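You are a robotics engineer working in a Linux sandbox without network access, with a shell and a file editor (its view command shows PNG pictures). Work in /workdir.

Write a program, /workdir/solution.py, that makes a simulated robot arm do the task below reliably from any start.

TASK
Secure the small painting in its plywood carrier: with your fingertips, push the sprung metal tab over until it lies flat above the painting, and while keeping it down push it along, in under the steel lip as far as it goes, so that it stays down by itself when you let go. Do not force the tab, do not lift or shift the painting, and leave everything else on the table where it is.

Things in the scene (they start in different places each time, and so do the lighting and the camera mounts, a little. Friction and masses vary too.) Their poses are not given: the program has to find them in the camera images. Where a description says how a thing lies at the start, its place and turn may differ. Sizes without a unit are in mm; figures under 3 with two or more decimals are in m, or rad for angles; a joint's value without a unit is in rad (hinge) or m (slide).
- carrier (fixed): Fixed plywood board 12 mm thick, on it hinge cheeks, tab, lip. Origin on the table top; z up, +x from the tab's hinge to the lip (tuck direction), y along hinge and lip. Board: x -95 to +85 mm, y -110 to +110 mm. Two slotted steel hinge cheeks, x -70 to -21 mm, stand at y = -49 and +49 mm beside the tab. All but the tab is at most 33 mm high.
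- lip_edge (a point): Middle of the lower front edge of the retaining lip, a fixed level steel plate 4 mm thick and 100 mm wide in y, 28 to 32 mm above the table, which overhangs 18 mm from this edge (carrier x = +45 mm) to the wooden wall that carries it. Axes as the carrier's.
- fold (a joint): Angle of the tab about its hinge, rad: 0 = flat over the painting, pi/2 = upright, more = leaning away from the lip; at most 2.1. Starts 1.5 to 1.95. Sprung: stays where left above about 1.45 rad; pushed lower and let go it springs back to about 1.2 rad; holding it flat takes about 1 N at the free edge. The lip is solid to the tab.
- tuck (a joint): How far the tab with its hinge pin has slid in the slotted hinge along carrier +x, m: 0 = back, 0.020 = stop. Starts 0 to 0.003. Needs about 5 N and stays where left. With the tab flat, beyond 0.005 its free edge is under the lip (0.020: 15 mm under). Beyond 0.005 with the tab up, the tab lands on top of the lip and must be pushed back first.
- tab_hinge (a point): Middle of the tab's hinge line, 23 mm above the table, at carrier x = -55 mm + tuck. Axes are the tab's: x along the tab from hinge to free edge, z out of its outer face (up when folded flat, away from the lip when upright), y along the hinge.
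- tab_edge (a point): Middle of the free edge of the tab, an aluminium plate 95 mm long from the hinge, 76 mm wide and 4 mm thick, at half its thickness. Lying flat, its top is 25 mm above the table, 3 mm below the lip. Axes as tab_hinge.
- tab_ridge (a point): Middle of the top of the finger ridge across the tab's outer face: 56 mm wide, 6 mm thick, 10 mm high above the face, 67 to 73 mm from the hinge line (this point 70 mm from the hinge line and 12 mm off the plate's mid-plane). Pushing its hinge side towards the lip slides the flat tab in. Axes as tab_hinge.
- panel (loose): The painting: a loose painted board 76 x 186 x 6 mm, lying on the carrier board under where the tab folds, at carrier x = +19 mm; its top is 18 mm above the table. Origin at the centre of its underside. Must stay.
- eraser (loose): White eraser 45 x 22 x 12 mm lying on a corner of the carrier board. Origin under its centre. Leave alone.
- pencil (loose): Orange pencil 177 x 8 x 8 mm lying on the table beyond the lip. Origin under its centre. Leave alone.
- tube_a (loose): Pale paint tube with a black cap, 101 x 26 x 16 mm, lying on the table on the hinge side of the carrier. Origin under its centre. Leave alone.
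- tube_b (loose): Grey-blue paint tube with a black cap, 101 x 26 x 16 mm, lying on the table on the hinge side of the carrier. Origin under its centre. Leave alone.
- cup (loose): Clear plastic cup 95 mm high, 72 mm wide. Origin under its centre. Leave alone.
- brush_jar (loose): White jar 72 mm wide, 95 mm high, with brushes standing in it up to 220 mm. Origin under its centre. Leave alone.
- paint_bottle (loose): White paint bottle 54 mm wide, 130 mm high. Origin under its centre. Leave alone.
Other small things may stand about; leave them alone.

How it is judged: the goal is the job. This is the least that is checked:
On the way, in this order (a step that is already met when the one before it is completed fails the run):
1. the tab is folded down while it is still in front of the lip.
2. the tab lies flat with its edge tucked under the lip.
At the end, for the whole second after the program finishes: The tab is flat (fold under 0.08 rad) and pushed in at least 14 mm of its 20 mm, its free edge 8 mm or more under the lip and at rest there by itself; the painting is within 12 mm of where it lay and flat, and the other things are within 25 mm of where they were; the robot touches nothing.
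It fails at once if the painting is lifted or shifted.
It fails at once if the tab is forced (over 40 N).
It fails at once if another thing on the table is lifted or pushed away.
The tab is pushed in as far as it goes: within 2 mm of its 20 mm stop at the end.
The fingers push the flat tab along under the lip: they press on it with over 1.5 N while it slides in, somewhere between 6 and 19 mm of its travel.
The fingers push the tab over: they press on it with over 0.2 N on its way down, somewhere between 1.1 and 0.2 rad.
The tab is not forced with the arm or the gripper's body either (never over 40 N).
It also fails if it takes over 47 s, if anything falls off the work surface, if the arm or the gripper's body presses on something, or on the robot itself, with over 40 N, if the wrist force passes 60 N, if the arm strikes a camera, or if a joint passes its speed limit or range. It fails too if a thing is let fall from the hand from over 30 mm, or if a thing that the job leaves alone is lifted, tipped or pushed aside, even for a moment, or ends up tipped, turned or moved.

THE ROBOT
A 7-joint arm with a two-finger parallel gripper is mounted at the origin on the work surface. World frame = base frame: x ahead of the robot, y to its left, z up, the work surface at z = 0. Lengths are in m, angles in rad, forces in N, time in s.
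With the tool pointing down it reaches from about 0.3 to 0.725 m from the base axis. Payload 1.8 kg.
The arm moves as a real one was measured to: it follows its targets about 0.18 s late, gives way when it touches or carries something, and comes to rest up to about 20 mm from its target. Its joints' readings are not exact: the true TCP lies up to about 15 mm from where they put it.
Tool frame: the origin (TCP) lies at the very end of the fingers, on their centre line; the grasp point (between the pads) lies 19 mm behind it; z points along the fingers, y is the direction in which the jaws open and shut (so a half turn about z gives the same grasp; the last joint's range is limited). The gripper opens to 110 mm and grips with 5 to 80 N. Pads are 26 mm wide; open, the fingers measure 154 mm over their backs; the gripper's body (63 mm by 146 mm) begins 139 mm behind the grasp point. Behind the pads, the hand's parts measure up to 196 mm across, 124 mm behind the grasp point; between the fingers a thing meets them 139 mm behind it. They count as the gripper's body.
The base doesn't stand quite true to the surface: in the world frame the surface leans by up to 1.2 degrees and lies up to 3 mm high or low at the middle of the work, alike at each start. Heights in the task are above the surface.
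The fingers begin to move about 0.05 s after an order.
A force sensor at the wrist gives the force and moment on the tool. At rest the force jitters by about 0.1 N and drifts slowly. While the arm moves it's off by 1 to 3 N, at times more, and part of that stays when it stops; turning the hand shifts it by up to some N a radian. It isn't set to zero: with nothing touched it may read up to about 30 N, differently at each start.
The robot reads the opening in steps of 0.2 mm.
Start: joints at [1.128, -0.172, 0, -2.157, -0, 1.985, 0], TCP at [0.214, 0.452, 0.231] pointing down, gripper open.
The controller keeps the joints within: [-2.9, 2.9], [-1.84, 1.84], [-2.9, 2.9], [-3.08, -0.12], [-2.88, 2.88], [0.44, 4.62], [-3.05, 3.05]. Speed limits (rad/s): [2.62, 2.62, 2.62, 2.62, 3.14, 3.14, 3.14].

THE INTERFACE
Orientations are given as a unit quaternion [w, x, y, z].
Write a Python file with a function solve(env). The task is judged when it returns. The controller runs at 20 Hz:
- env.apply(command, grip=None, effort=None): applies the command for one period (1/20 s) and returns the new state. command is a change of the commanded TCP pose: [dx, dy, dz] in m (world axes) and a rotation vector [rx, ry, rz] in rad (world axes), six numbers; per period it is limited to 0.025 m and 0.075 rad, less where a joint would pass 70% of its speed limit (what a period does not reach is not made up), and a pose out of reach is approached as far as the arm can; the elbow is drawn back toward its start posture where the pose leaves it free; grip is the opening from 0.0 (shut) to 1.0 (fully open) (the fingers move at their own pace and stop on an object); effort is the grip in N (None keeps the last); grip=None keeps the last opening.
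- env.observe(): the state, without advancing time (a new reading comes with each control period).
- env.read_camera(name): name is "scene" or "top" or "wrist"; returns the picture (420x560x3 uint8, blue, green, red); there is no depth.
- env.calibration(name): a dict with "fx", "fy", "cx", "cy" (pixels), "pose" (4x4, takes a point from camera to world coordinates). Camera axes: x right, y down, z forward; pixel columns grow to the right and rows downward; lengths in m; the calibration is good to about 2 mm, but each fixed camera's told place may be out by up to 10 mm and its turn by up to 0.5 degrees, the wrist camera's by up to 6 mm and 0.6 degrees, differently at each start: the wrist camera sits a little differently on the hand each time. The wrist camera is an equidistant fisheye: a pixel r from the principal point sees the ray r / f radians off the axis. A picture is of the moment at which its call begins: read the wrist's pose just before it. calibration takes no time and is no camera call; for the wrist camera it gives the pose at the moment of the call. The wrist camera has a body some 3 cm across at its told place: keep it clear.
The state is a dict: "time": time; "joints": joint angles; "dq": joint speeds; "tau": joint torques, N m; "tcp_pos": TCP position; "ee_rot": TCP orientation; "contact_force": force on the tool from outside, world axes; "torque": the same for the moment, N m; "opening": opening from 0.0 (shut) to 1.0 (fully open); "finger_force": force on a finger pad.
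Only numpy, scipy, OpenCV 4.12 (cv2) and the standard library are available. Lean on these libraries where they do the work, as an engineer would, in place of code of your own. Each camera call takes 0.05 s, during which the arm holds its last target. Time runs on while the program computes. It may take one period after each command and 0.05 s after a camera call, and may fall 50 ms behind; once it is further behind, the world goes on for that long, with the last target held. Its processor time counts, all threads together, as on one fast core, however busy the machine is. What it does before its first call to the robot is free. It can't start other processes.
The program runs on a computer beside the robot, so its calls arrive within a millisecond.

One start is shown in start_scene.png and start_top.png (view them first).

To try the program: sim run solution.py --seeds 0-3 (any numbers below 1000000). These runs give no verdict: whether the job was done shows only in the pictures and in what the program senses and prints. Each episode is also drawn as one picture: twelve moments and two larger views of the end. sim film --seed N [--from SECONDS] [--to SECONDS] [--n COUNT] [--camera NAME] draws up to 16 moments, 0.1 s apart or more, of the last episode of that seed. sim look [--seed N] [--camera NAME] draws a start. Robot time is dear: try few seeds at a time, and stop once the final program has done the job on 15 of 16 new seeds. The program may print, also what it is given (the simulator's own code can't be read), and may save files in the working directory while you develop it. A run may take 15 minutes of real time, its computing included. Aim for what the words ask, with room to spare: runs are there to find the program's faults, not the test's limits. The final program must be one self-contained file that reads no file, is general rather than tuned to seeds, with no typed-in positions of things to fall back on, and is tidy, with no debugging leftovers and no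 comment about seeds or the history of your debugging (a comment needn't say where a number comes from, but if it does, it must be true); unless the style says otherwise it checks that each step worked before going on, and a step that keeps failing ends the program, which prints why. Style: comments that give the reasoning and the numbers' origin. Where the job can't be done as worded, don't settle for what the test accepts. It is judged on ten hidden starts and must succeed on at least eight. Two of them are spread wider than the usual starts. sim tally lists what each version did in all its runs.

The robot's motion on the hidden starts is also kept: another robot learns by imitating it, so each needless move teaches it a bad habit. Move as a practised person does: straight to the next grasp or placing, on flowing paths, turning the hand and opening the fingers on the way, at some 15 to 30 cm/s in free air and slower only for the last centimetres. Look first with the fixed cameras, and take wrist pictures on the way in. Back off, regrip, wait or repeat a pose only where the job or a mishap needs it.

View /workdir/start_scene.png

View /workdir/start_top.png

```bash
cd /workdir; ls -la; sim --help; sim run --help; sim film --help; sim look --help; python3 -c "import numpy, scipy, cv2; print(numpy.__version__, scipy.__version__, cv2.__version__)"; nproc
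```

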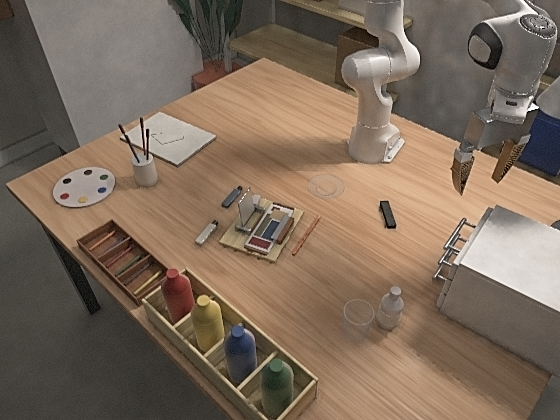

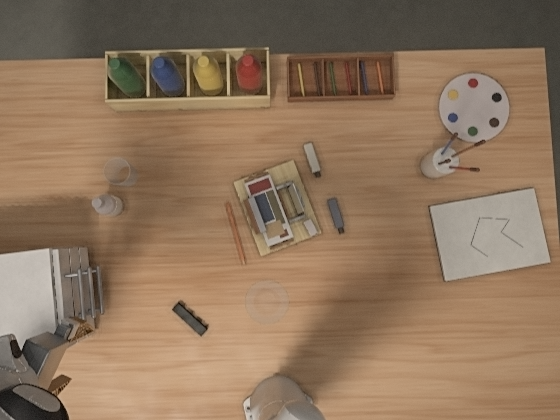

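```text
total 672
drwxr-xr-x  3 agent agent   4096 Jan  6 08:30 .
drwxr-xr-x 23 root  root    4096 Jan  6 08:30 ..
drwxr-xr-x  2 agent agent   4096 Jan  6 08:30 pics
-rw-r--r--  1 agent agent 379571 Jan  1  1970 start_scene.png
-rw-r--r--  1 agent agent 294064 Jan  1  1970 start_top.png
usage: sim [-h] {run,look,film,tally} ...

positional arguments:
  {run,look,film,tally}

options:
  -h, --help            show this help message and exit
usage: sim run [-h] [--seeds SEEDS] [--film] program

positional arguments:
  program

options:
  -h, --help     show this help message and exit
  --seeds SEEDS
  --film
usage: sim film [-h] [--seed SEED] [--from START] [--to STOP] [--n N]
                [--camera CAMERA]

options:
  -h, --help       show this help message and exit
  --seed SEED
  --from START
  --to STOP
  --n N
  --camera CAMERA
usage: sim look [-h] [--seed SEED] [--camera CAMERA]

options:
  -h, --help       show this help message and exit
  --seed SEED
  --camera CAMERA
2.3.5 1.16.1 4.12.0
4
```

```bash
cd /workdir; for s in 0 1 2; do sim look --seed $s; done; sim look --seed 0 --camera wrist; ls pics; sim tally
```

```bash
cd /workdir; python3 -c "
import cv2
a=cv2.imread('start_top.png');b=cv2.imread('start_scene.png')
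print(a.shape)
cv2.imwrite('z.png',cv2.hconcat([cv2.resize(a[140:280,210:350],None,fx=6,fy=6,interpolation=cv2.INTER_CUBIC),cv2.resize(b[155:295,190:330],None,fx=6,fy=6,interpolation=cv2.INTER_CUBIC)]))"
```

View /workdir/z.png

```text
picture: /workdir/pics/look_1.png
picture: /workdir/pics/look_2.png
picture: /workdir/pics/look_3.png
picture: /workdir/pics/look_4.png
look_1.png
look_2.png
look_3.png
look_4.png
no runs yet
```

```text
(420, 560, 3)
```

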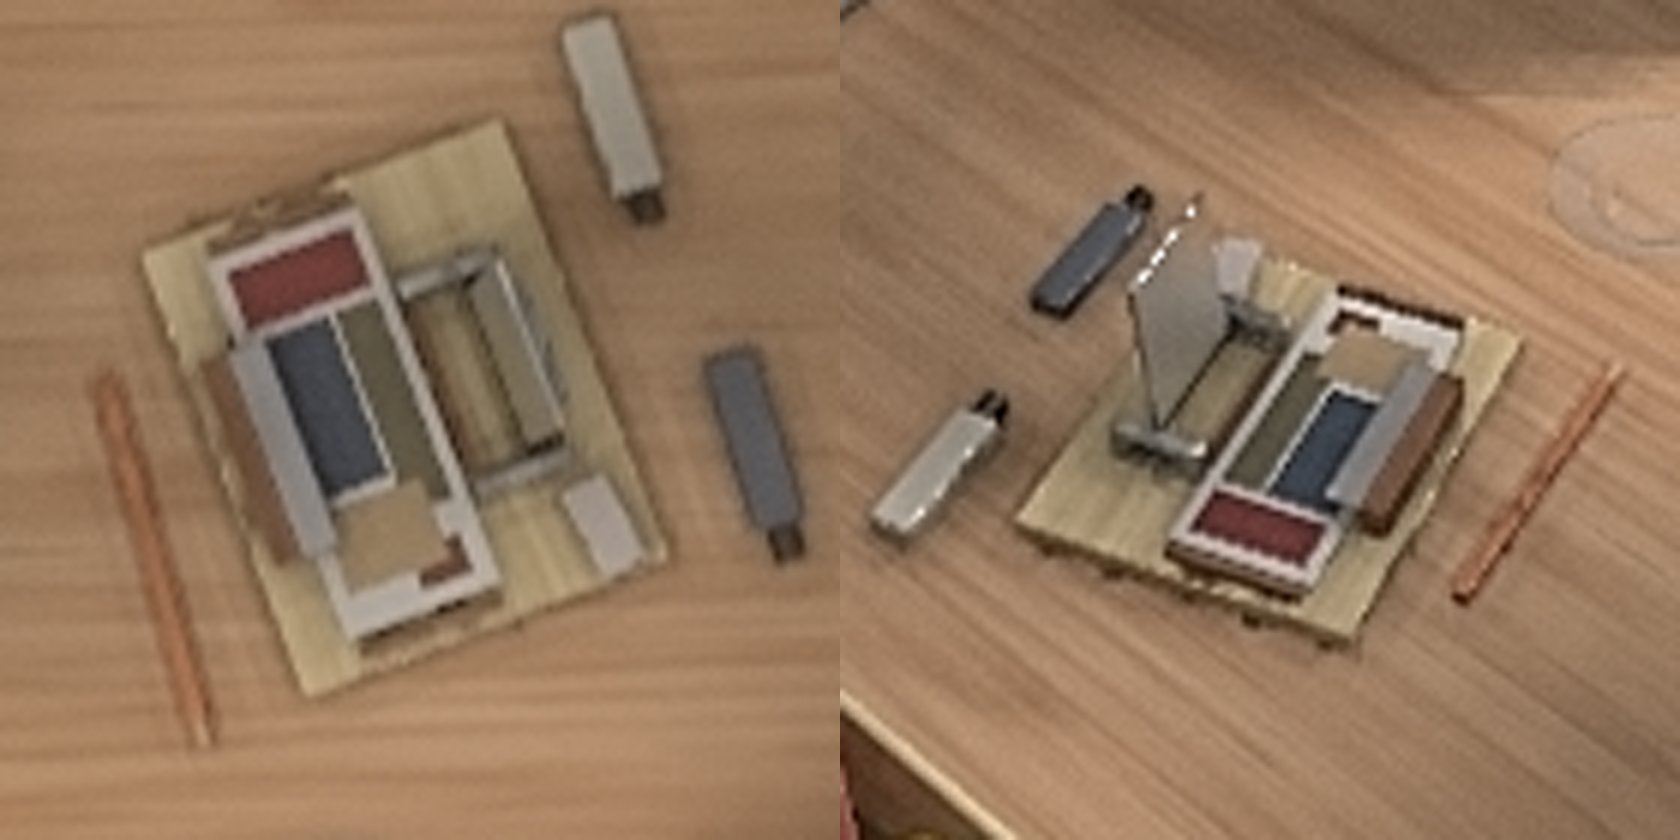

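View /workdir/pics/look_1.png

View /workdir/pics/look_2.png

View /workdir/pics/look_4.png

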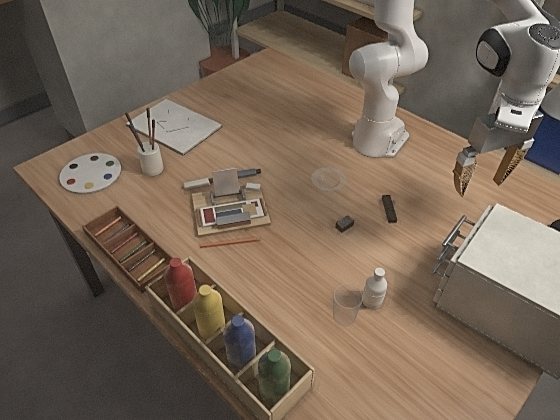

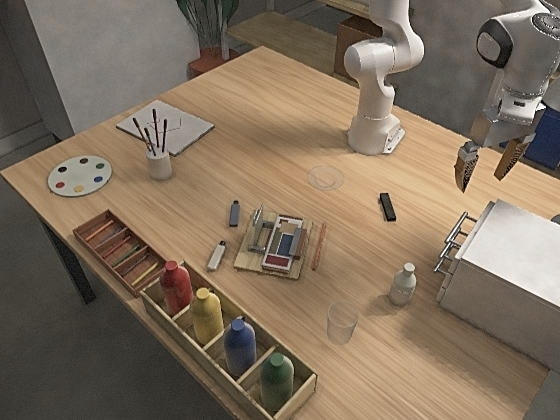

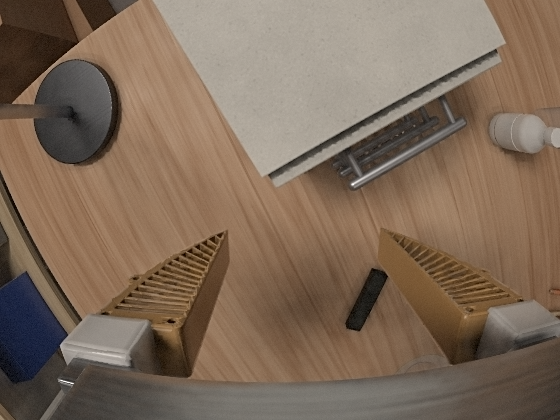

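```bash
cd /workdir; mkdir -p looks; for s in $(seq 0 23); do f=$(sim look --seed $s --camera top | awk '{print $2}'); cp $f looks/top_$s.png; done; python3 -c "
import cv2
im=[cv2.imread(f'looks/top_{s}.png')[60:380,120:440] for s in range(24)]
cv2.imwrite('z.png',cv2.vconcat([cv2.hconcat(im[i*6:i*6+6]) for i in range(4)]))"
```

View /workdir/z.png

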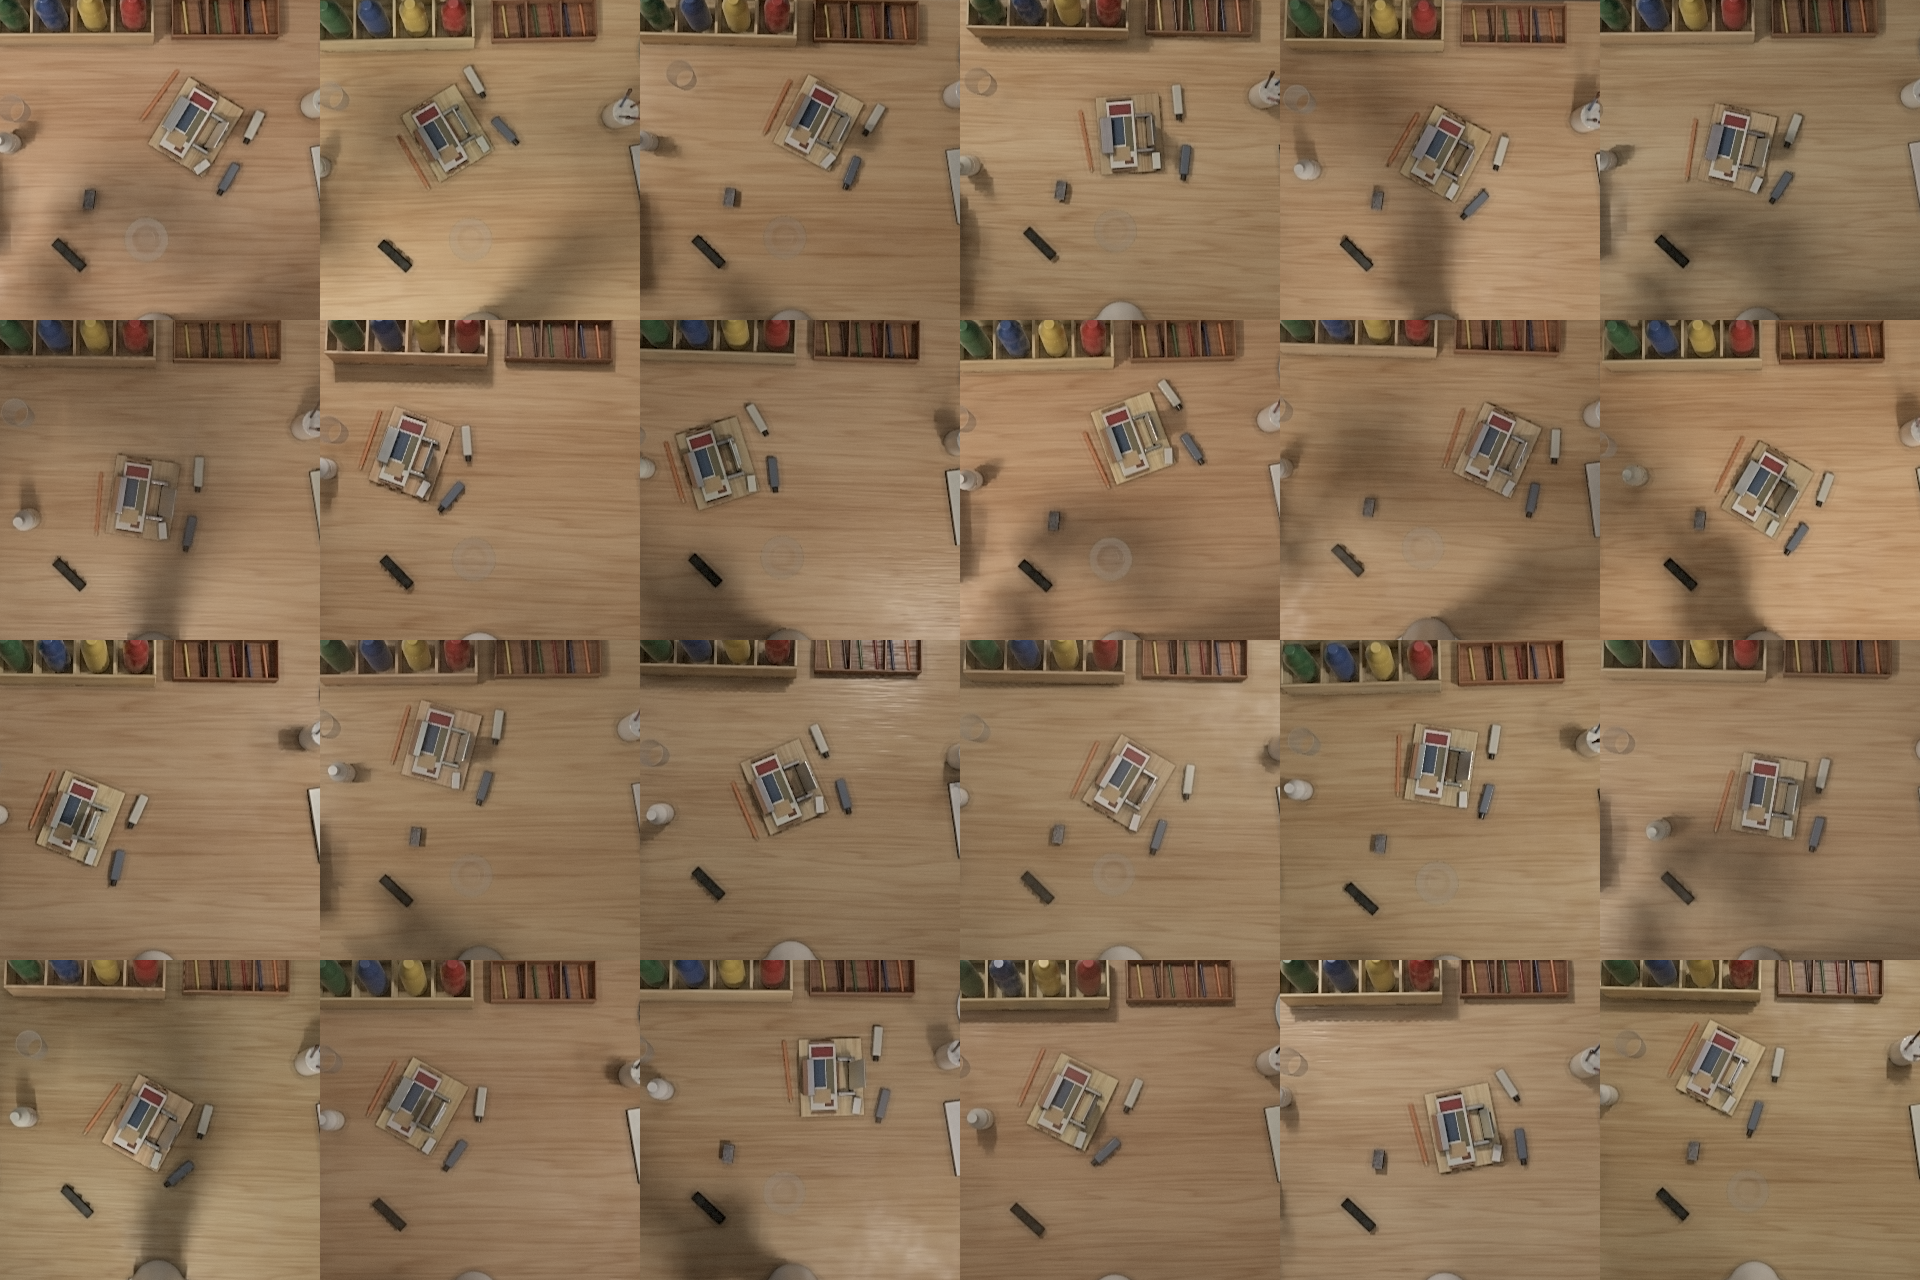

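```bash
cd /workdir; mkdir -p data; cat > probe0.py <<'E'
import numpy as np, pickle, time, os
def solve(env):
    np.set_printoptions(precision=4, suppress=True)
    d={'s':env.observe()}
    print(d['s'])
    for n in ['top','scene','wrist']:
        d[n+'_c']=env.calibration(n); d[n]=env.read_camera(n); print(n,d[n+'_c'])
    for i in range(20): s=env.apply([0]*6,grip=0.0)
    print(s)
    d['shut_c']=env.calibration('wrist'); d['shut']=env.read_camera('wrist'); d['s2']=s
    pickle.dump(d,open('data/p0_%d.pkl'%len(os.listdir('data')),'wb'))
E
sim run probe0.py --seeds 0; ls data
```

```text
seed 0: ran (2.5 s)
  peaks (forces smoothed over 0.04 s; joint_speed as a share of its limit): {'wrist_N': 0.05, 'joint_speed': 0.0}
  printed:
    {'time': 0.0, 'joints': array([ 1.128 , -0.1642,  0.    , -2.1564, -0.    ,  1.9852,  0.    ]), 'dq': array([-0.0027, -0.0008, -0.0022, -0.0002,  0.0009,  0.0039,  0.0005]), 'tau': array([  0.0604, -28.5174,  -0.0683,  25.6824,   0.7657,   2.7436,
            -0.    ]), 'tcp_pos': array([0.214 , 0.4512, 0.2275]), 'ee_rot': array([ 0.0019,  0.8451,  0.5346, -0.003 ]), 'contact_force': array([ 3.0469,  5.7945, -9.7019]), 'torque': array([ 0.1391, -0.1863, -0.069 ]), 'finger_force': 0.0, 'opening': 1.0003981900452488}
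    top {'fx': 440.0839813797116, 'fy': 440.0839813797116, 'cx': 267.4620674512309, 'cy': 202.05143316420367, 'pose': array([[-0.0102, -0.9976,  0.0688,  0.4588],
           [-0.9999,  0.0104,  0.0029,  0.0158],
           [-0.0037, -0.0688, -0.9976,  1.2353],
           [ 0.    ,  0.    ,  0.    ,  1.    ]])}
    scene {'fx': 463.5498691898558, 'fy': 463.5498691898558, 'cx': 276.4092489473211, 'cy': 207.24719547568517, 'pose': array([[-0.7026,  0.509 , -0.4972,  1.1842],
           [ 0.7115,  0.5134, -0.4798,  0.6816],
           [ 0.011 , -0.6909, -0.7229,  1.0611],
           [ 0.    ,  0.    ,  0.    ,  1.    ]])}
    wrist {'fx': 325.19226210127806, 'fy': 325.19226210127806, 'cx': 280.27227832274724, 'cy': 207.0488408702924, 'pose': array([[ 0.9039, -0.4148, -0.1048,  0.2334],
           [-0.4278, -0.8767, -0.22  ,  0.5315],
           [-0.0006,  0.2437, -0.9698,  0.4464],
           [ 0.    ,  0.    ,  0.    ,  1.    ]])}
    {'time': 1.15, 'joints': array([ 1.128 , -0.1642, -0.    , -2.1564, -0.    ,  1.9852, -0.    ]), 'dq': array([-0.0008, -0.0006,  0.0001, -0.0008,  0.001 , -0.002 , -0.0012]), 'tau': array([  0.0747, -28.5164,  -0.0638,  25.6845,   0.7474,   2.723 ,
            -0.0419]), 'tcp_pos': array([0.214 , 0.4513, 0.2275]), 'ee_rot': array([ 0.0019,  0.8451,  0.5346, -0.003 ]), 'contact_force': array([ 3.0486,  5.7756, -9.7938]), 'torque': array([ 0.139 , -0.1833, -0.0605]), 'finger_force': 0.0, 'opening': 0.004561085972850679}
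seed 0 drawn, picture: /workdir/pics/film_1_0.png
1 run
p0_0.pkl
```

```bash
cd /workdir; python3 -c "
import cv2,pickle,numpy as np
from scipy.spatial.transform import Rotation as R
d=pickle.load(open('data/p0_0.pkl','rb'))
s=d['s2'];T=np.eye(4);q=s['ee_rot'];T[:3,:3]=R.from_quat([*q[1:],q[0]]).as_matrix();T[:3,3]=s['tcp_pos']
np.set_printoptions(precision=4,suppress=True)
print(T);X=np.linalg.inv(T)@d['shut_c']['pose'];print(X)
p=np.linalg.inv(X)[:3,3];c=d['shut_c'];th=np.arctan2(np.hypot(*p[:2]),p[2]);uv=p[:2]/np.hypot(*p[:2])*th*c['fx']+[c['cx'],c['cy']];print(p,uv)
im=cv2.resize(d['shut'],None,fx=3,fy=3,interpolation=cv2.INTER_CUBIC)
cv2.circle(im,tuple((uv*3+1).astype(int)),4,(0,0,255),1)
cv2.imwrite('z.png',im)"
```

View /workdir/z.png

View /workdir/pics/film_1_0.png

```text
[[ 0.4285  0.9036 -0.003   0.214 ]
 [ 0.9035 -0.4285 -0.0064  0.4513]
 [-0.0071 -0.     -1.      0.2275]
 [ 0.      0.      0.      1.    ]]
[[ 0.0007 -0.9716 -0.2368  0.0793]
 [ 1.      0.0008 -0.0004 -0.0169]
 [ 0.0006 -0.2368  0.9716 -0.2195]
 [ 0.      0.      0.      1.    ]]
[0.0169 0.0251 0.232 ] [303.8938 242.0119]
```

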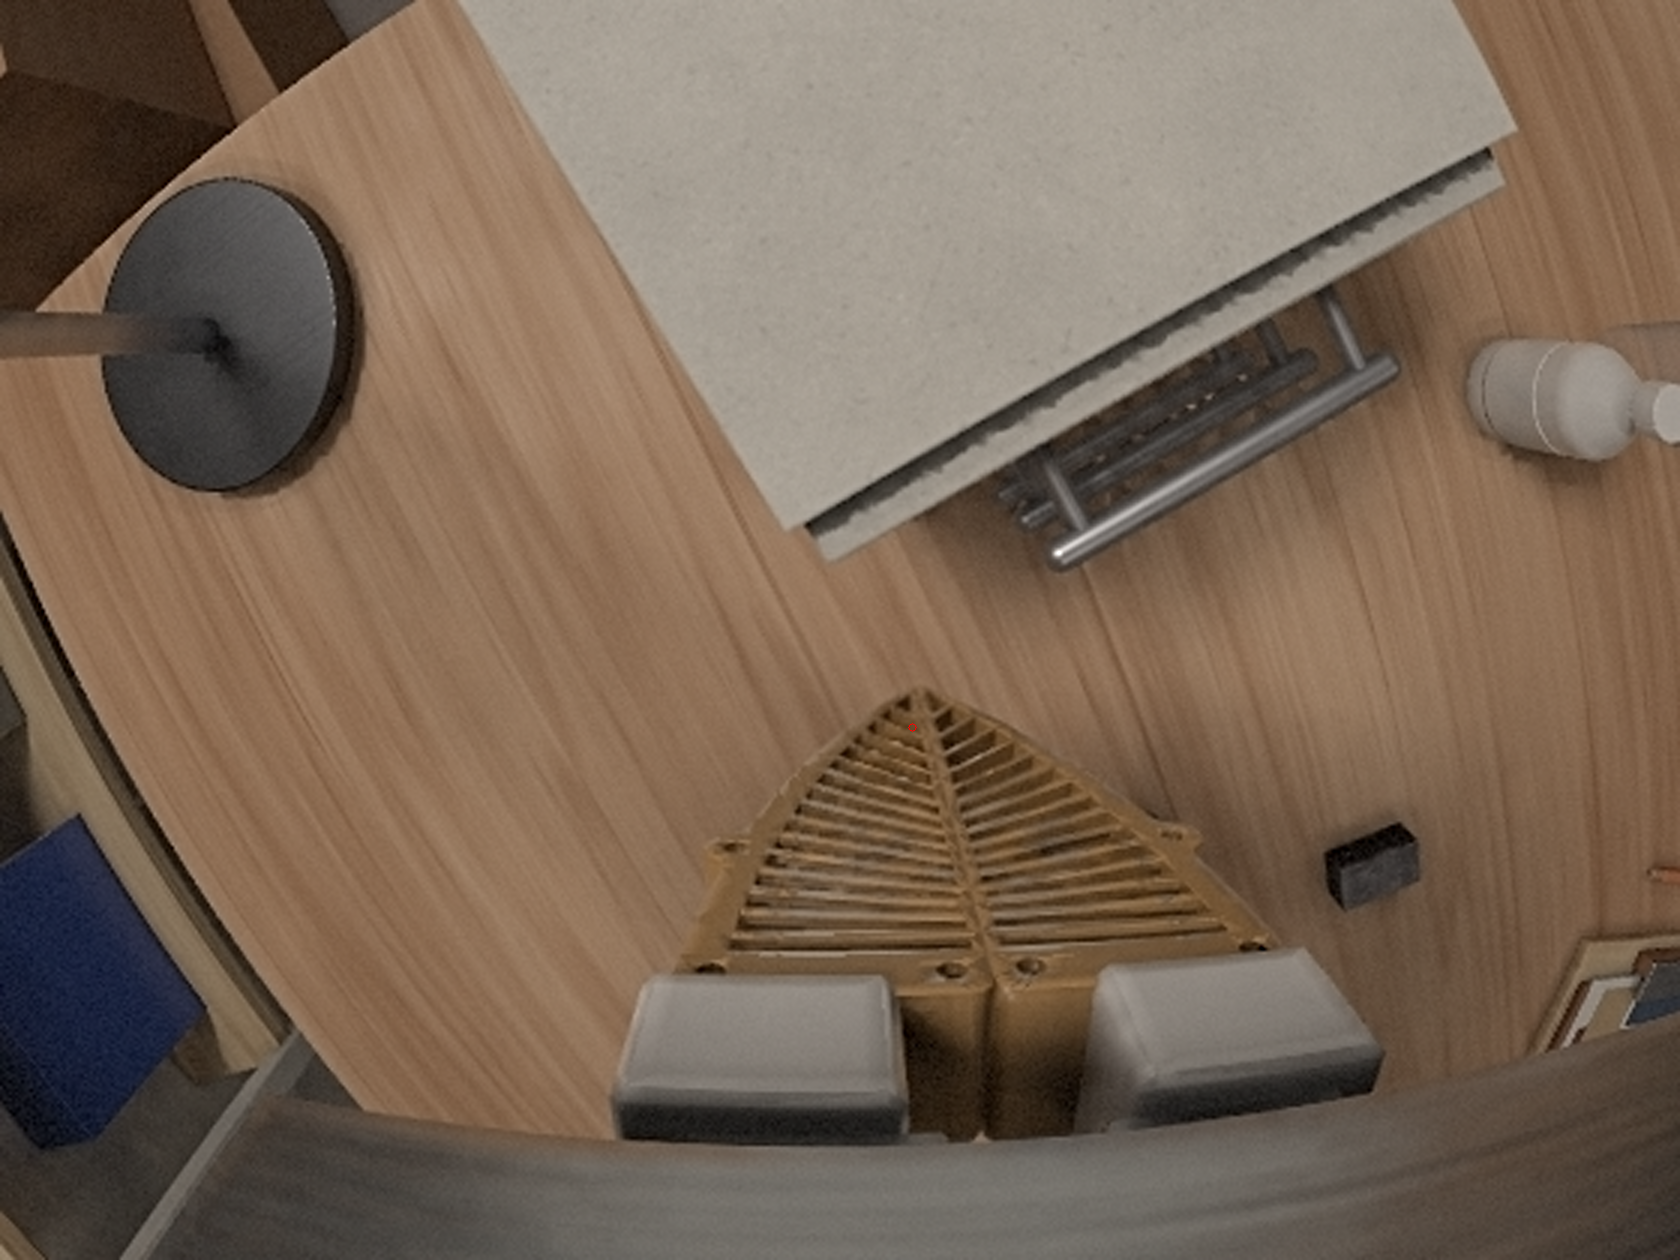

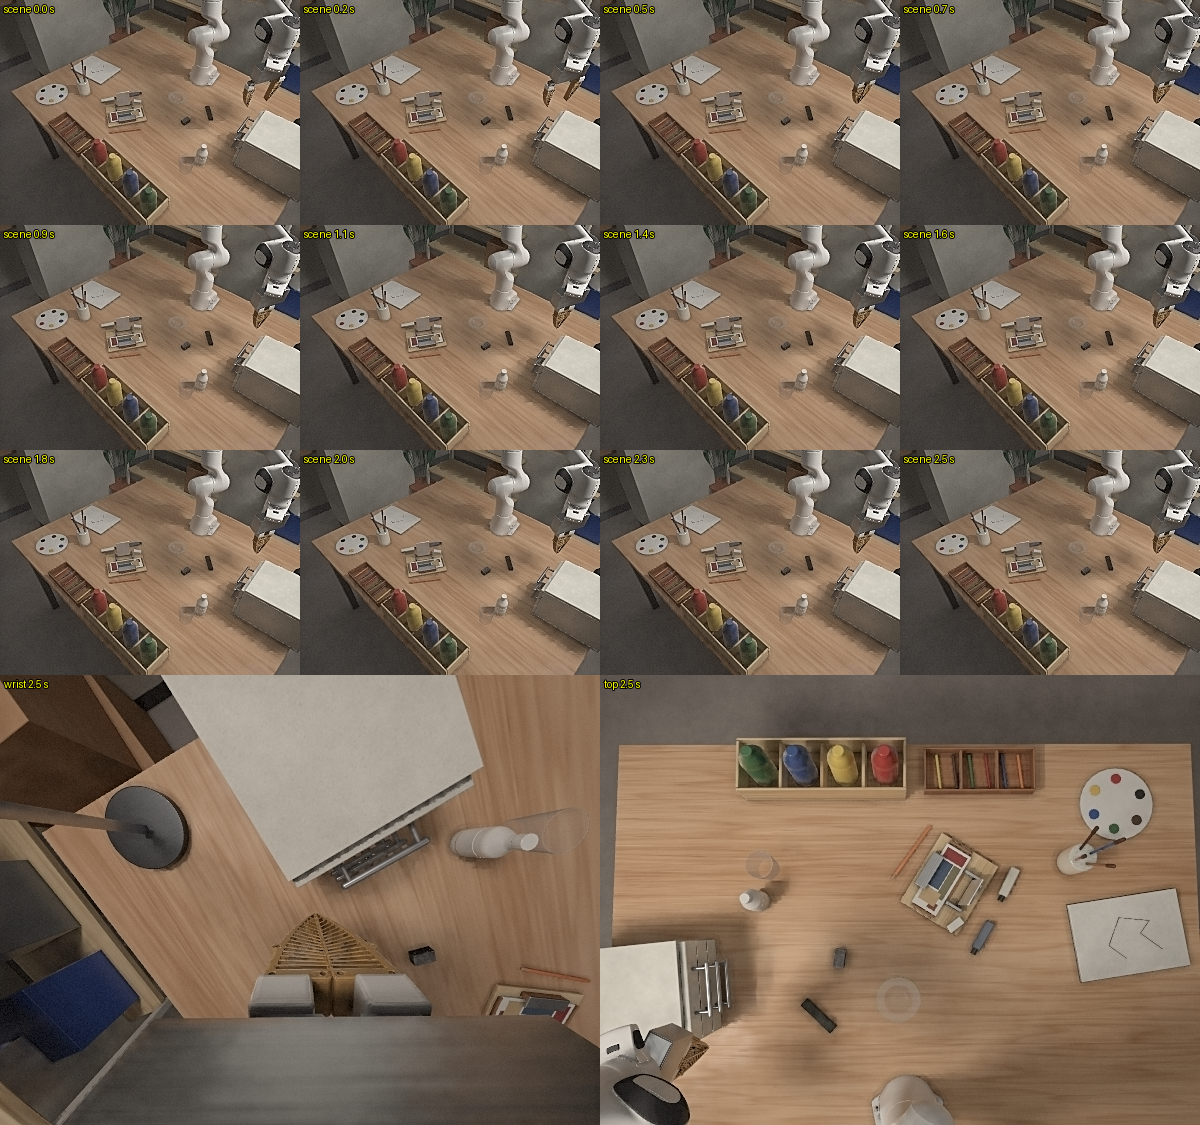

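```bash
cd /workdir; cat > common.py <<'E'
import numpy as np, cv2
from scipy.spatial.transform import Rotation as R
def proj(c,P,fish=False):
    T=c['pose'];p=(P-T[:3,3])@T[:3,:3]
    if fish:
        r=np.hypot(p[...,0],p[...,1])+1e-12;k=np.arctan2(r,p[...,2])/r
    else: k=1/p[...,2]
    return np.stack([p[...,0]*k*c['fx']+c['cx'],p[...,1]*k*c['fy']+c['cy']],-1)
def rect(im,c,o,yaw,z,half,res,fish=False):
    g=np.arange(-half,half+1e-9,res);X,Y=np.meshgrid(g,-g)
    P=np.stack([o[0]+X*np.cos(yaw)-Y*np.sin(yaw),o[1]+X*np.sin(yaw)+Y*np.cos(yaw),X*0+z],-1)
    return cv2.remap(im,proj(c,P,fish).astype(np.float32),None,cv2.INTER_CUBIC)
E
python3 -c "
from common import *
import pickle
d=pickle.load(open('data/p0_0.pkl','rb'))
cv2.imwrite('z.png',cv2.hconcat([rect(d['top'],d['top_c'],[.585,-.115],np.radians(58),.018,.2,.0005),rect(d['scene'],d['scene_c'],[.585,-.115],np.radians(58),.018,.2,.0005)]))"
```

View /workdir/z.png

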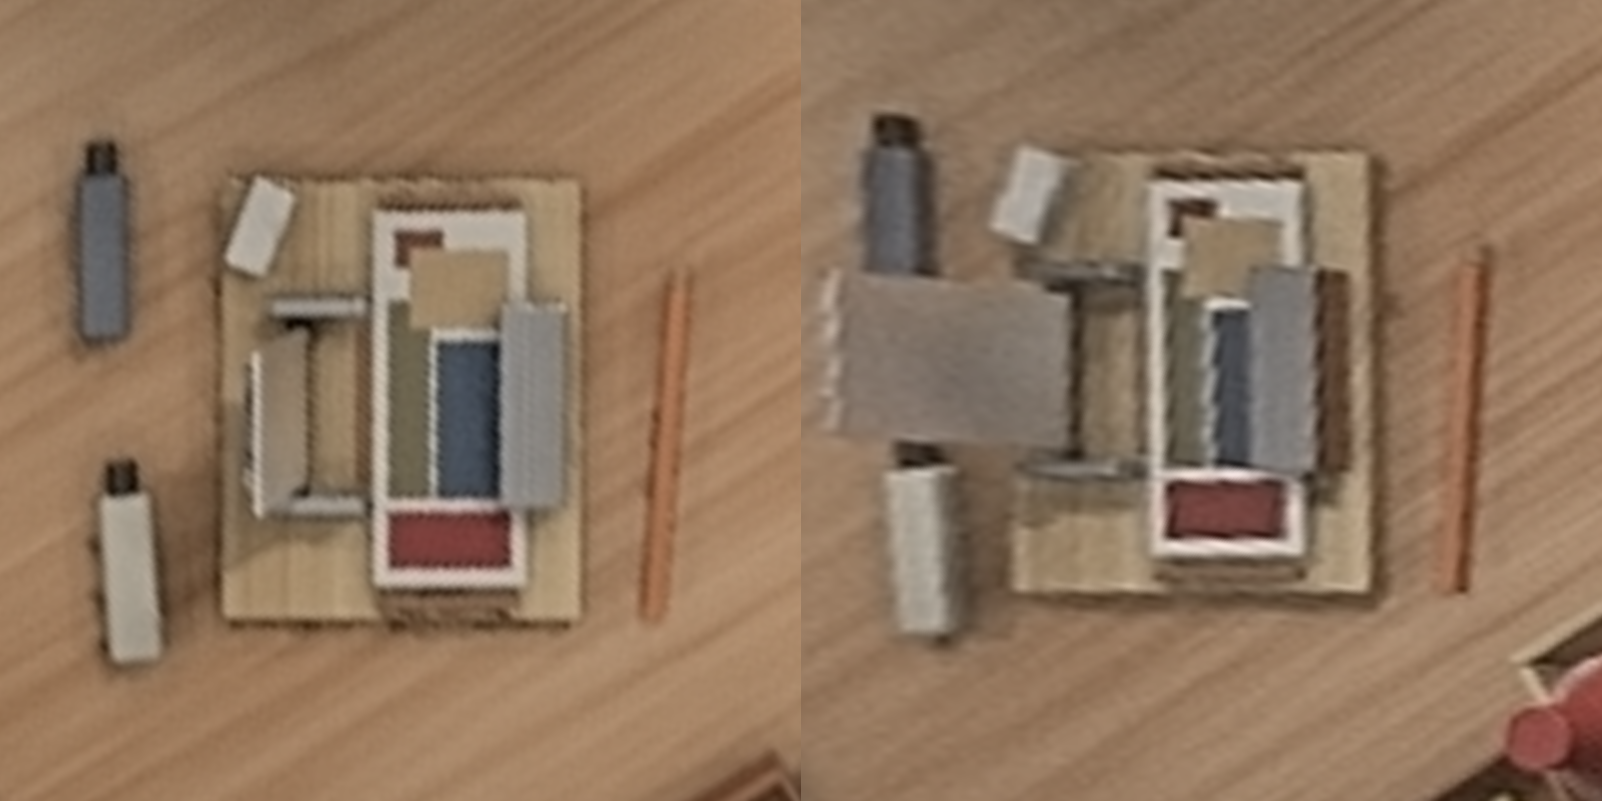

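```bash
cd /workdir; cat > probe1.py <<'E'
import numpy as np, pickle, time, os
from scipy.spatial.transform import Rotation as R
def rot(s): q=s['ee_rot']; return R.from_quat([*q[1:],q[0]])
def solve(env):
    np.set_printoptions(precision=4, suppress=True)
    o=np.array([.585,-.115,0]); yaw=np.radians(58); Rc=R.from_euler('z',yaw)
    s=env.observe(); cmd=s['tcp_pos'].copy(); rc=rot(s); log=[];pics=[]
    Rg=Rc*R.from_euler('x',np.pi)
    def snap():
        st=env.observe();c=env.calibration('wrist');pics.append((st,c,env.read_camera('wrist')))
    def go(p,T,hold=0,every=0):
        nonlocal cmd,rc
        p=o+Rc.apply(p);p0=cmd.copy();r0=rc;dr=(Rg*r0.inv()).as_rotvec();n=int(T*20)
        for i in range(1,n+hold+1):
            u=min(i/n,1);u=u*u*(3-2*u)
            t=p0+(p-p0)*u;r=R.from_rotvec(dr*u)*r0
            s=env.apply([*(t-cmd),*(r*rc.inv()).as_rotvec()],grip=0.);cmd=t;rc=r
            log.append((s,cmd.copy(),rc.as_quat()))
            if every and i%every==0 and i>n*.5: snap()
    go([-.12,0,.19],3.5,14,6); snap()
    go([-.13,0,.075],1,14,8); snap()
    tp=env.read_camera('scene')
    go([-.13,0,.17],1,10); 
    go([0,0,.17],1.5,14); snap()
    go([0,0,.13],1.,14); snap()
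    pickle.dump((log,pics,tp),open('data/p1.pkl','wb'))
E
sim run probe1.py --seeds 0
python3 -c "
from common import *
import pickle
np.set_printoptions(precision=1,suppress=True,linewidth=200)
log,pics,tp=pickle.load(open('data/p1.pkl','rb'))
f0=log[0][0]['contact_force']
for s,c,q in log[::3]:
    r=R.from_quat(np.roll(s['ee_rot'],-1))
    print('%.2f'%s['time'],c*1e3,(s['tcp_pos']-c)*1e3,np.degrees((r*R.from_quat(q).inv()).as_rotvec()),s['contact_force']-f0,'%.2f'%s['opening'])
print(len(pics),[p[0]['time'] for p in pics])
im=[p[2] for p in pics][-12:]
while len(im)<12: im.append(im[0]*0)
cv2.imwrite('z.png',cv2.vconcat([cv2.hconcat(im[i*3:i*3+3]) for i in range(4)]))"
```

View /workdir/z.png

```text
seed 0: ran (13.45 s)
  peaks (forces smoothed over 0.04 s; joint_speed as a share of its limit): {'wrist_N': 1.63, 'joint_speed': 0.2}
seed 0 drawn, picture: /workdir/pics/film_2_0.png
1 run
0.05 [214.2 450.8 227.5] [-0.2  0.4  0. ] [0. 0. 0.] [0. 0. 0.] 1.00
0.20 [216.9 445.  227.1] [-2.9  6.3  0.4] [-0.   0.   0.1] [-0.2 -0.  -0.2] 0.59
0.35 [222.6 432.5 226.4] [-7.7 17.7  0.5] [-0.1  0.1  0. ] [-0.4  0.9  0.6] 0.08
0.50 [231.  414.2 225.4] [-11.4  29.4  -1.4] [-0.4  0.3 -0.4] [-0.4  0.8  0. ] 0.00
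0.65 [241.9 390.7 224.1] [-13.5  37.8  -2.6] [-0.6  0.7 -0.6] [-0.4  1.5 -0.1] 0.00
0.80 [254.8 362.5 222.5] [-14.6  43.6  -1.6] [-0.7  0.9 -0.7] [-0.6  0.8 -0.5] 0.00
0.95 [269.6 330.3 220.7] [-15.2  47.7   0. ] [-0.7  0.9 -0.7] [-0.5 -0.3 -0.6] 0.00
1.10 [286.  294.8 218.7] [-15.8  50.7   1.2] [-0.7  0.9 -0.7] [-0.   0.3 -0.3] 0.00
1.25 [303.6 256.5 216.6] [-16.1  52.9   1.7] [-0.7  0.8 -0.7] [-0.4  0.4 -0.1] 0.00
1.40 [322.2 216.1 214.3] [-16.3  54.3   1.9] [-0.6  0.8 -0.7] [ 0.   1.5 -0.6] 0.00
1.55 [341.5 174.2 211.9] [-16.6  54.9   2. ] [-0.5  0.8 -0.7] [-0.1  0.8  0.1] 0.00
1.70 [361.1 131.6 209.6] [-17.5  54.6   2.1] [-0.4  0.8 -0.7] [ 0.1  0.1 -0.2] 0.00
1.90 [380.9  88.6 207.1] [-13.8  39.1   1.4] [-0.2  0.9 -0.8] [ 1.4 -1.5 -0. ] 0.00
2.05 [400.4  46.2 204.8] [-22.3  47.5   1. ] [ 0.1  1.1 -0.7] [ 1.   0.5 -0.1] 0.00
2.25 [419.5   4.7 202.4] [-24.5  42.1   0.6] [ 0.9  0.6 -0.6] [ 0.7 -0.9  0.6] 0.00
2.40 [437.8 -35.  200.2] [-30.6  49.9   1.9] [ 1.5  0.3 -0.5] [-0.3  0.2 -0.6] 0.00
2.60 [455.  -72.5 198.1] [-25.9  39.3   2.2] [ 1.1 -0.2 -0.4] [ 0.1 -1.6 -0.1] 0.00
2.75 [ 470.9 -107.   196.2] [-28.4  41.1   1.7] [ 0.5 -0.1 -0.3] [ 0.3  0.8 -1. ] 0.00
2.95 [ 485.1 -137.9  194.4] [-23.9  33.3   1.3] [ 0.7 -0.1 -0.3] [ 0.9 -0.6  0.5] 0.00
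3.10 [ 497.4 -164.6  192.9] [-25.   34.7   1. ] [ 0.6  0.  -0.4] [0.6 0.8 0.2] 0.00
3.30 [ 507.5 -186.5  191.7] [-19.8  26.4   0.8] [ 0.7  0.  -0.5] [ 0.5 -1.  -0.2] 0.00
3.45 [ 515.  -202.9  190.8] [-18.3  23.6  -0. ] [ 0.4  0.1 -0.5] [-0.1  0.1  0.5] 0.00
3.65 [ 519.8 -213.2  190.2] [-12.4  12.5  -1.1] [ 0.2 -0.1 -0.7] [-0.  -0.5 -0.3] 0.00
3.80 [ 521.4 -216.8  190. ] [-8.8  5.8 -2.2] [-0.1 -0.1 -0.8] [ 0.4 -0.6  0.1] 0.00
4.00 [ 521.4 -216.8  190. ] [-4.9  1.  -3.1] [-0.3 -0.1 -0.8] [-0.2  0.2 -0.2] 0.00
4.15 [ 521.4 -216.8  190. ] [-4.   1.3 -3.1] [-0.3 -0.1 -0.7] [-0.   0.3 -0.1] 0.00
4.35 [ 521.4 -216.8  190. ] [-3.4  1.8 -3.1] [-0.3 -0.1 -0.7] [ 0.2  0.  -0.2] 0.00
4.50 [ 521.4 -216.8  190. ] [-3.4  1.8 -3.2] [-0.2 -0.2 -0.7] [ 0.2  0.1 -0.2] 0.00
4.75 [ 521.4 -216.8  189.2] [-3.1  2.1 -2.5] [-0.1 -0.2 -0.7] [ 0.1 -0.1  0. ] 0.00
4.90 [ 520.9 -217.6  178. ] [-2.6  3.   8.4] [-0.1 -0.2 -0.7] [0.2 0.2 0.2] 0.00
5.05 [ 519.9 -219.2  157.6] [-2.9  3.9 24.9] [-0.1  0.2 -0.8] [-0.   0.   0.7] 0.00
5.20 [ 518.8 -221.   132.5] [-1.9  3.3 35.5] [-0.1  0.5 -0.8] [ 0.3 -0.7  0.2] 0.00
5.35 [ 517.6 -222.9  107.4] [-1.   2.7 35.2] [-0.2  0.6 -0.7] [0.4 0.1 1. ] 0.00
5.50 [ 516.7 -224.4   87. ] [-1.8  2.2 27.3] [-0.2  0.8 -0.7] [-0.6 -0.5 -0.4] 0.00
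5.70 [ 516.1 -225.2   75.8] [-3.9  0.9  9.9] [-0.3  1.2 -0.7] [ 0.  -0.2 -0.6] 0.00
5.85 [ 516.1 -225.2   75. ] [-4.2  0.2  1.1] [-0.3  1.2 -0.7] [ 0.2 -0.1 -0.8] 0.00
6.05 [ 516.1 -225.2   75. ] [-3.8  0.6 -1.3] [-0.1  1.2 -0.7] [ 0.1  0.  -0. ] 0.00
6.20 [ 516.1 -225.2   75. ] [-3.5  0.9 -1.5] [ 0.   1.1 -0.7] [0.2 0.1 0.1] 0.00
6.35 [ 516.1 -225.2   75. ] [-3.1  1.6 -1.9] [ 0.1  1.  -0.7] [0.2 0.2 0.1] 0.00
6.55 [ 516.1 -225.2   75. ] [-2.8  2.2 -2.3] [ 0.3  1.  -0.7] [ 0.  -0.1 -0. ] 0.00
6.80 [ 516.1 -225.2   80.8] [-2.6  2.7 -8.4] [ 0.5  0.9 -0.7] [0.  0.2 0.1] 0.00
6.95 [ 516.1 -225.2   95.5] [ -2.    3.2 -22.4] [ 0.5  0.8 -0.7] [-0.2  0.2 -0.4] 0.00
7.10 [ 516.1 -225.2  115.4] [  1.4   3.3 -34.2] [ 0.6  0.1 -0.7] [ 0.3  0.4 -0.4] 0.00
7.25 [ 516.1 -225.2  136.6] [  3.1   4.1 -37.3] [ 0.8 -0.2 -0.5] [-0.1  0.3 -1.2] 0.00
7.40 [ 516.1 -225.2  155.2] [  3.7   4.5 -32.2] [ 0.9 -0.4 -0.2] [0.  0.3 1. ] 0.00
7.55 [ 516.1 -225.2  167.3] [  3.8   4.7 -22.3] [ 1.  -0.6  0. ] [0.6 0.3 0.5] 0.00
7.70 [ 516.1 -225.2  170. ] [ 3.8  4.8 -9.8] [ 1.1 -0.8  0.2] [-0.   0.3  0.4] 0.00
7.85 [ 516.1 -225.2  170. ] [ 4.   4.8 -4.5] [ 1.1 -0.9  0.2] [0.2 0.  0.6] 0.00
8.00 [ 516.1 -225.2  170. ] [ 3.7  5.  -4.6] [ 1.1 -0.8  0.3] [0.1 0.1 0. ] 0.00
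8.15 [ 516.1 -225.2  170. ] [ 3.7  5.1 -4.7] [ 1.1 -0.8  0.3] [0.2 0.2 0. ] 0.00
8.30 [ 518.  -222.2  170. ] [ 1.8  2.1 -4.7] [ 1.1 -0.8  0.3] [ 0.4 -0.1 -0.1] 0.00
8.45 [ 523.3 -213.8  170. ] [-2.7 -4.3 -4.8] [ 1.2 -0.8  0.5] [-0.4 -0.3  0.3] 0.00
8.60 [ 531.  -201.4  170. ] [-7.4 -9.4 -4.8] [ 1.2 -0.8  0.8] [ 0.1 -0.8 -0.4] 0.00
8.75 [ 540.4 -186.4  170. ] [-11.3 -12.1  -4.2] [ 1.3 -0.9  0.8] [ 0.6  0.  -0. ] 0.00
8.90 [ 550.6 -170.1  170. ] [-13.7 -13.7  -2.7] [ 1.3 -1.1  0.8] [-0.1 -0.6 -0.2] 0.00
9.05 [ 560.8 -153.8  170. ] [-14.5 -13.5  -1.9] [ 1.3 -1.1  0.8] [-0.6 -0.6  0.3] 0.00
9.20 [ 570.1 -138.8  170. ] [-13.8 -11.5  -2. ] [ 1.4 -1.1  0.8] [ 0.3 -0.4 -0.3] 0.00
9.35 [ 577.8 -126.5  170. ] [-12.   -8.2  -2.5] [ 1.4 -1.   0.9] [ 0.6  0.2 -0.2] 0.00
9.50 [ 583.1 -118.1  170. ] [-9.1 -3.8 -2.8] [ 1.4 -1.   0.9] [-0.1  0.4  0. ] 0.00
9.65 [ 585. -115.  170.] [-5.1  2.  -3. ] [ 1.4 -1.   0.9] [ 0.6 -0.2  0.2] 0.00
9.80 [ 585. -115.  170.] [-2.   5.9 -3.1] [ 1.4 -0.9  0.9] [ 0.3  0.5 -0. ] 0.00
9.95 [ 585. -115.  170.] [-1.4  5.9 -3.1] [ 1.4 -0.9  0.9] [0.2 0.1 0.3] 0.00
10.10 [ 585. -115.  170.] [-1.4  5.9 -3. ] [ 1.4 -0.9  0.9] [ 0.1 -0.1  0.3] 0.00
10.25 [ 585. -115.  170.] [-1.4  5.8 -2.9] [ 1.4 -0.9  0.9] [-0.1 -0.2  0.3] 0.00
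10.45 [ 585.  -115.   169.7] [-1.4  5.8 -2.7] [ 1.4 -0.9  0.9] [0.1 0.  0.1] 0.00
10.60 [ 585.  -115.   165.8] [-1.4  5.9  1.1] [ 1.4 -0.9  0.9] [ 0.4 -0.1  0.6] 0.00
10.75 [ 585.  -115.   158.7] [-1.9  5.9  6.6] [ 1.4 -0.7  0.9] [-0.1 -0.1  0.7] 0.00
10.90 [ 585. -115.  150.] [-3.2  6.2 10.5] [ 1.5 -0.3  0.9] [ 0.5 -0.1  0.3] 0.00
11.05 [ 585.  -115.   141.3] [-4.1  6.3 11.8] [1.6 0.2 0.9] [0.6 0.2 0.1] 0.00
11.20 [ 585.  -115.   134.2] [-2.4  5.9 10.4] [1.6 0.3 0.8] [-0.2  0.5 -0.3] 0.00
11.35 [ 585.  -115.   130.3] [-1.6  5.6  5.9] [1.6 0.4 0.8] [-0.2  0.  -0.2] 0.00
11.50 [ 585. -115.  130.] [-1.6  5.5  0.8] [1.6 0.5 0.8] [ 0.   0.  -1.1] 0.00
11.65 [ 585. -115.  130.] [-1.8  5.5 -0.3] [1.6 0.5 0.8] [0.2 0.3 0.3] 0.00
11.80 [ 585. -115.  130.] [-1.6  5.5 -0.3] [1.6 0.5 0.8] [0.3 0.2 0.2] 0.00
11.95 [ 585. -115.  130.] [-1.6  5.5 -0.3] [1.6 0.5 0.8] [ 0.3  0.1 -0.2] 0.00
12.10 [ 585. -115.  130.] [-1.6  5.5 -0.2] [1.6 0.5 0.8] [ 0.2  0.  -0.1] 0.00
16 [1.8, 2.15, 2.5, 2.85, 3.2, 3.55, 3.9, 4.25, 4.6, 4.65, 5.5, 5.95, 6.4, 6.55, 10.35, 12.1]
```

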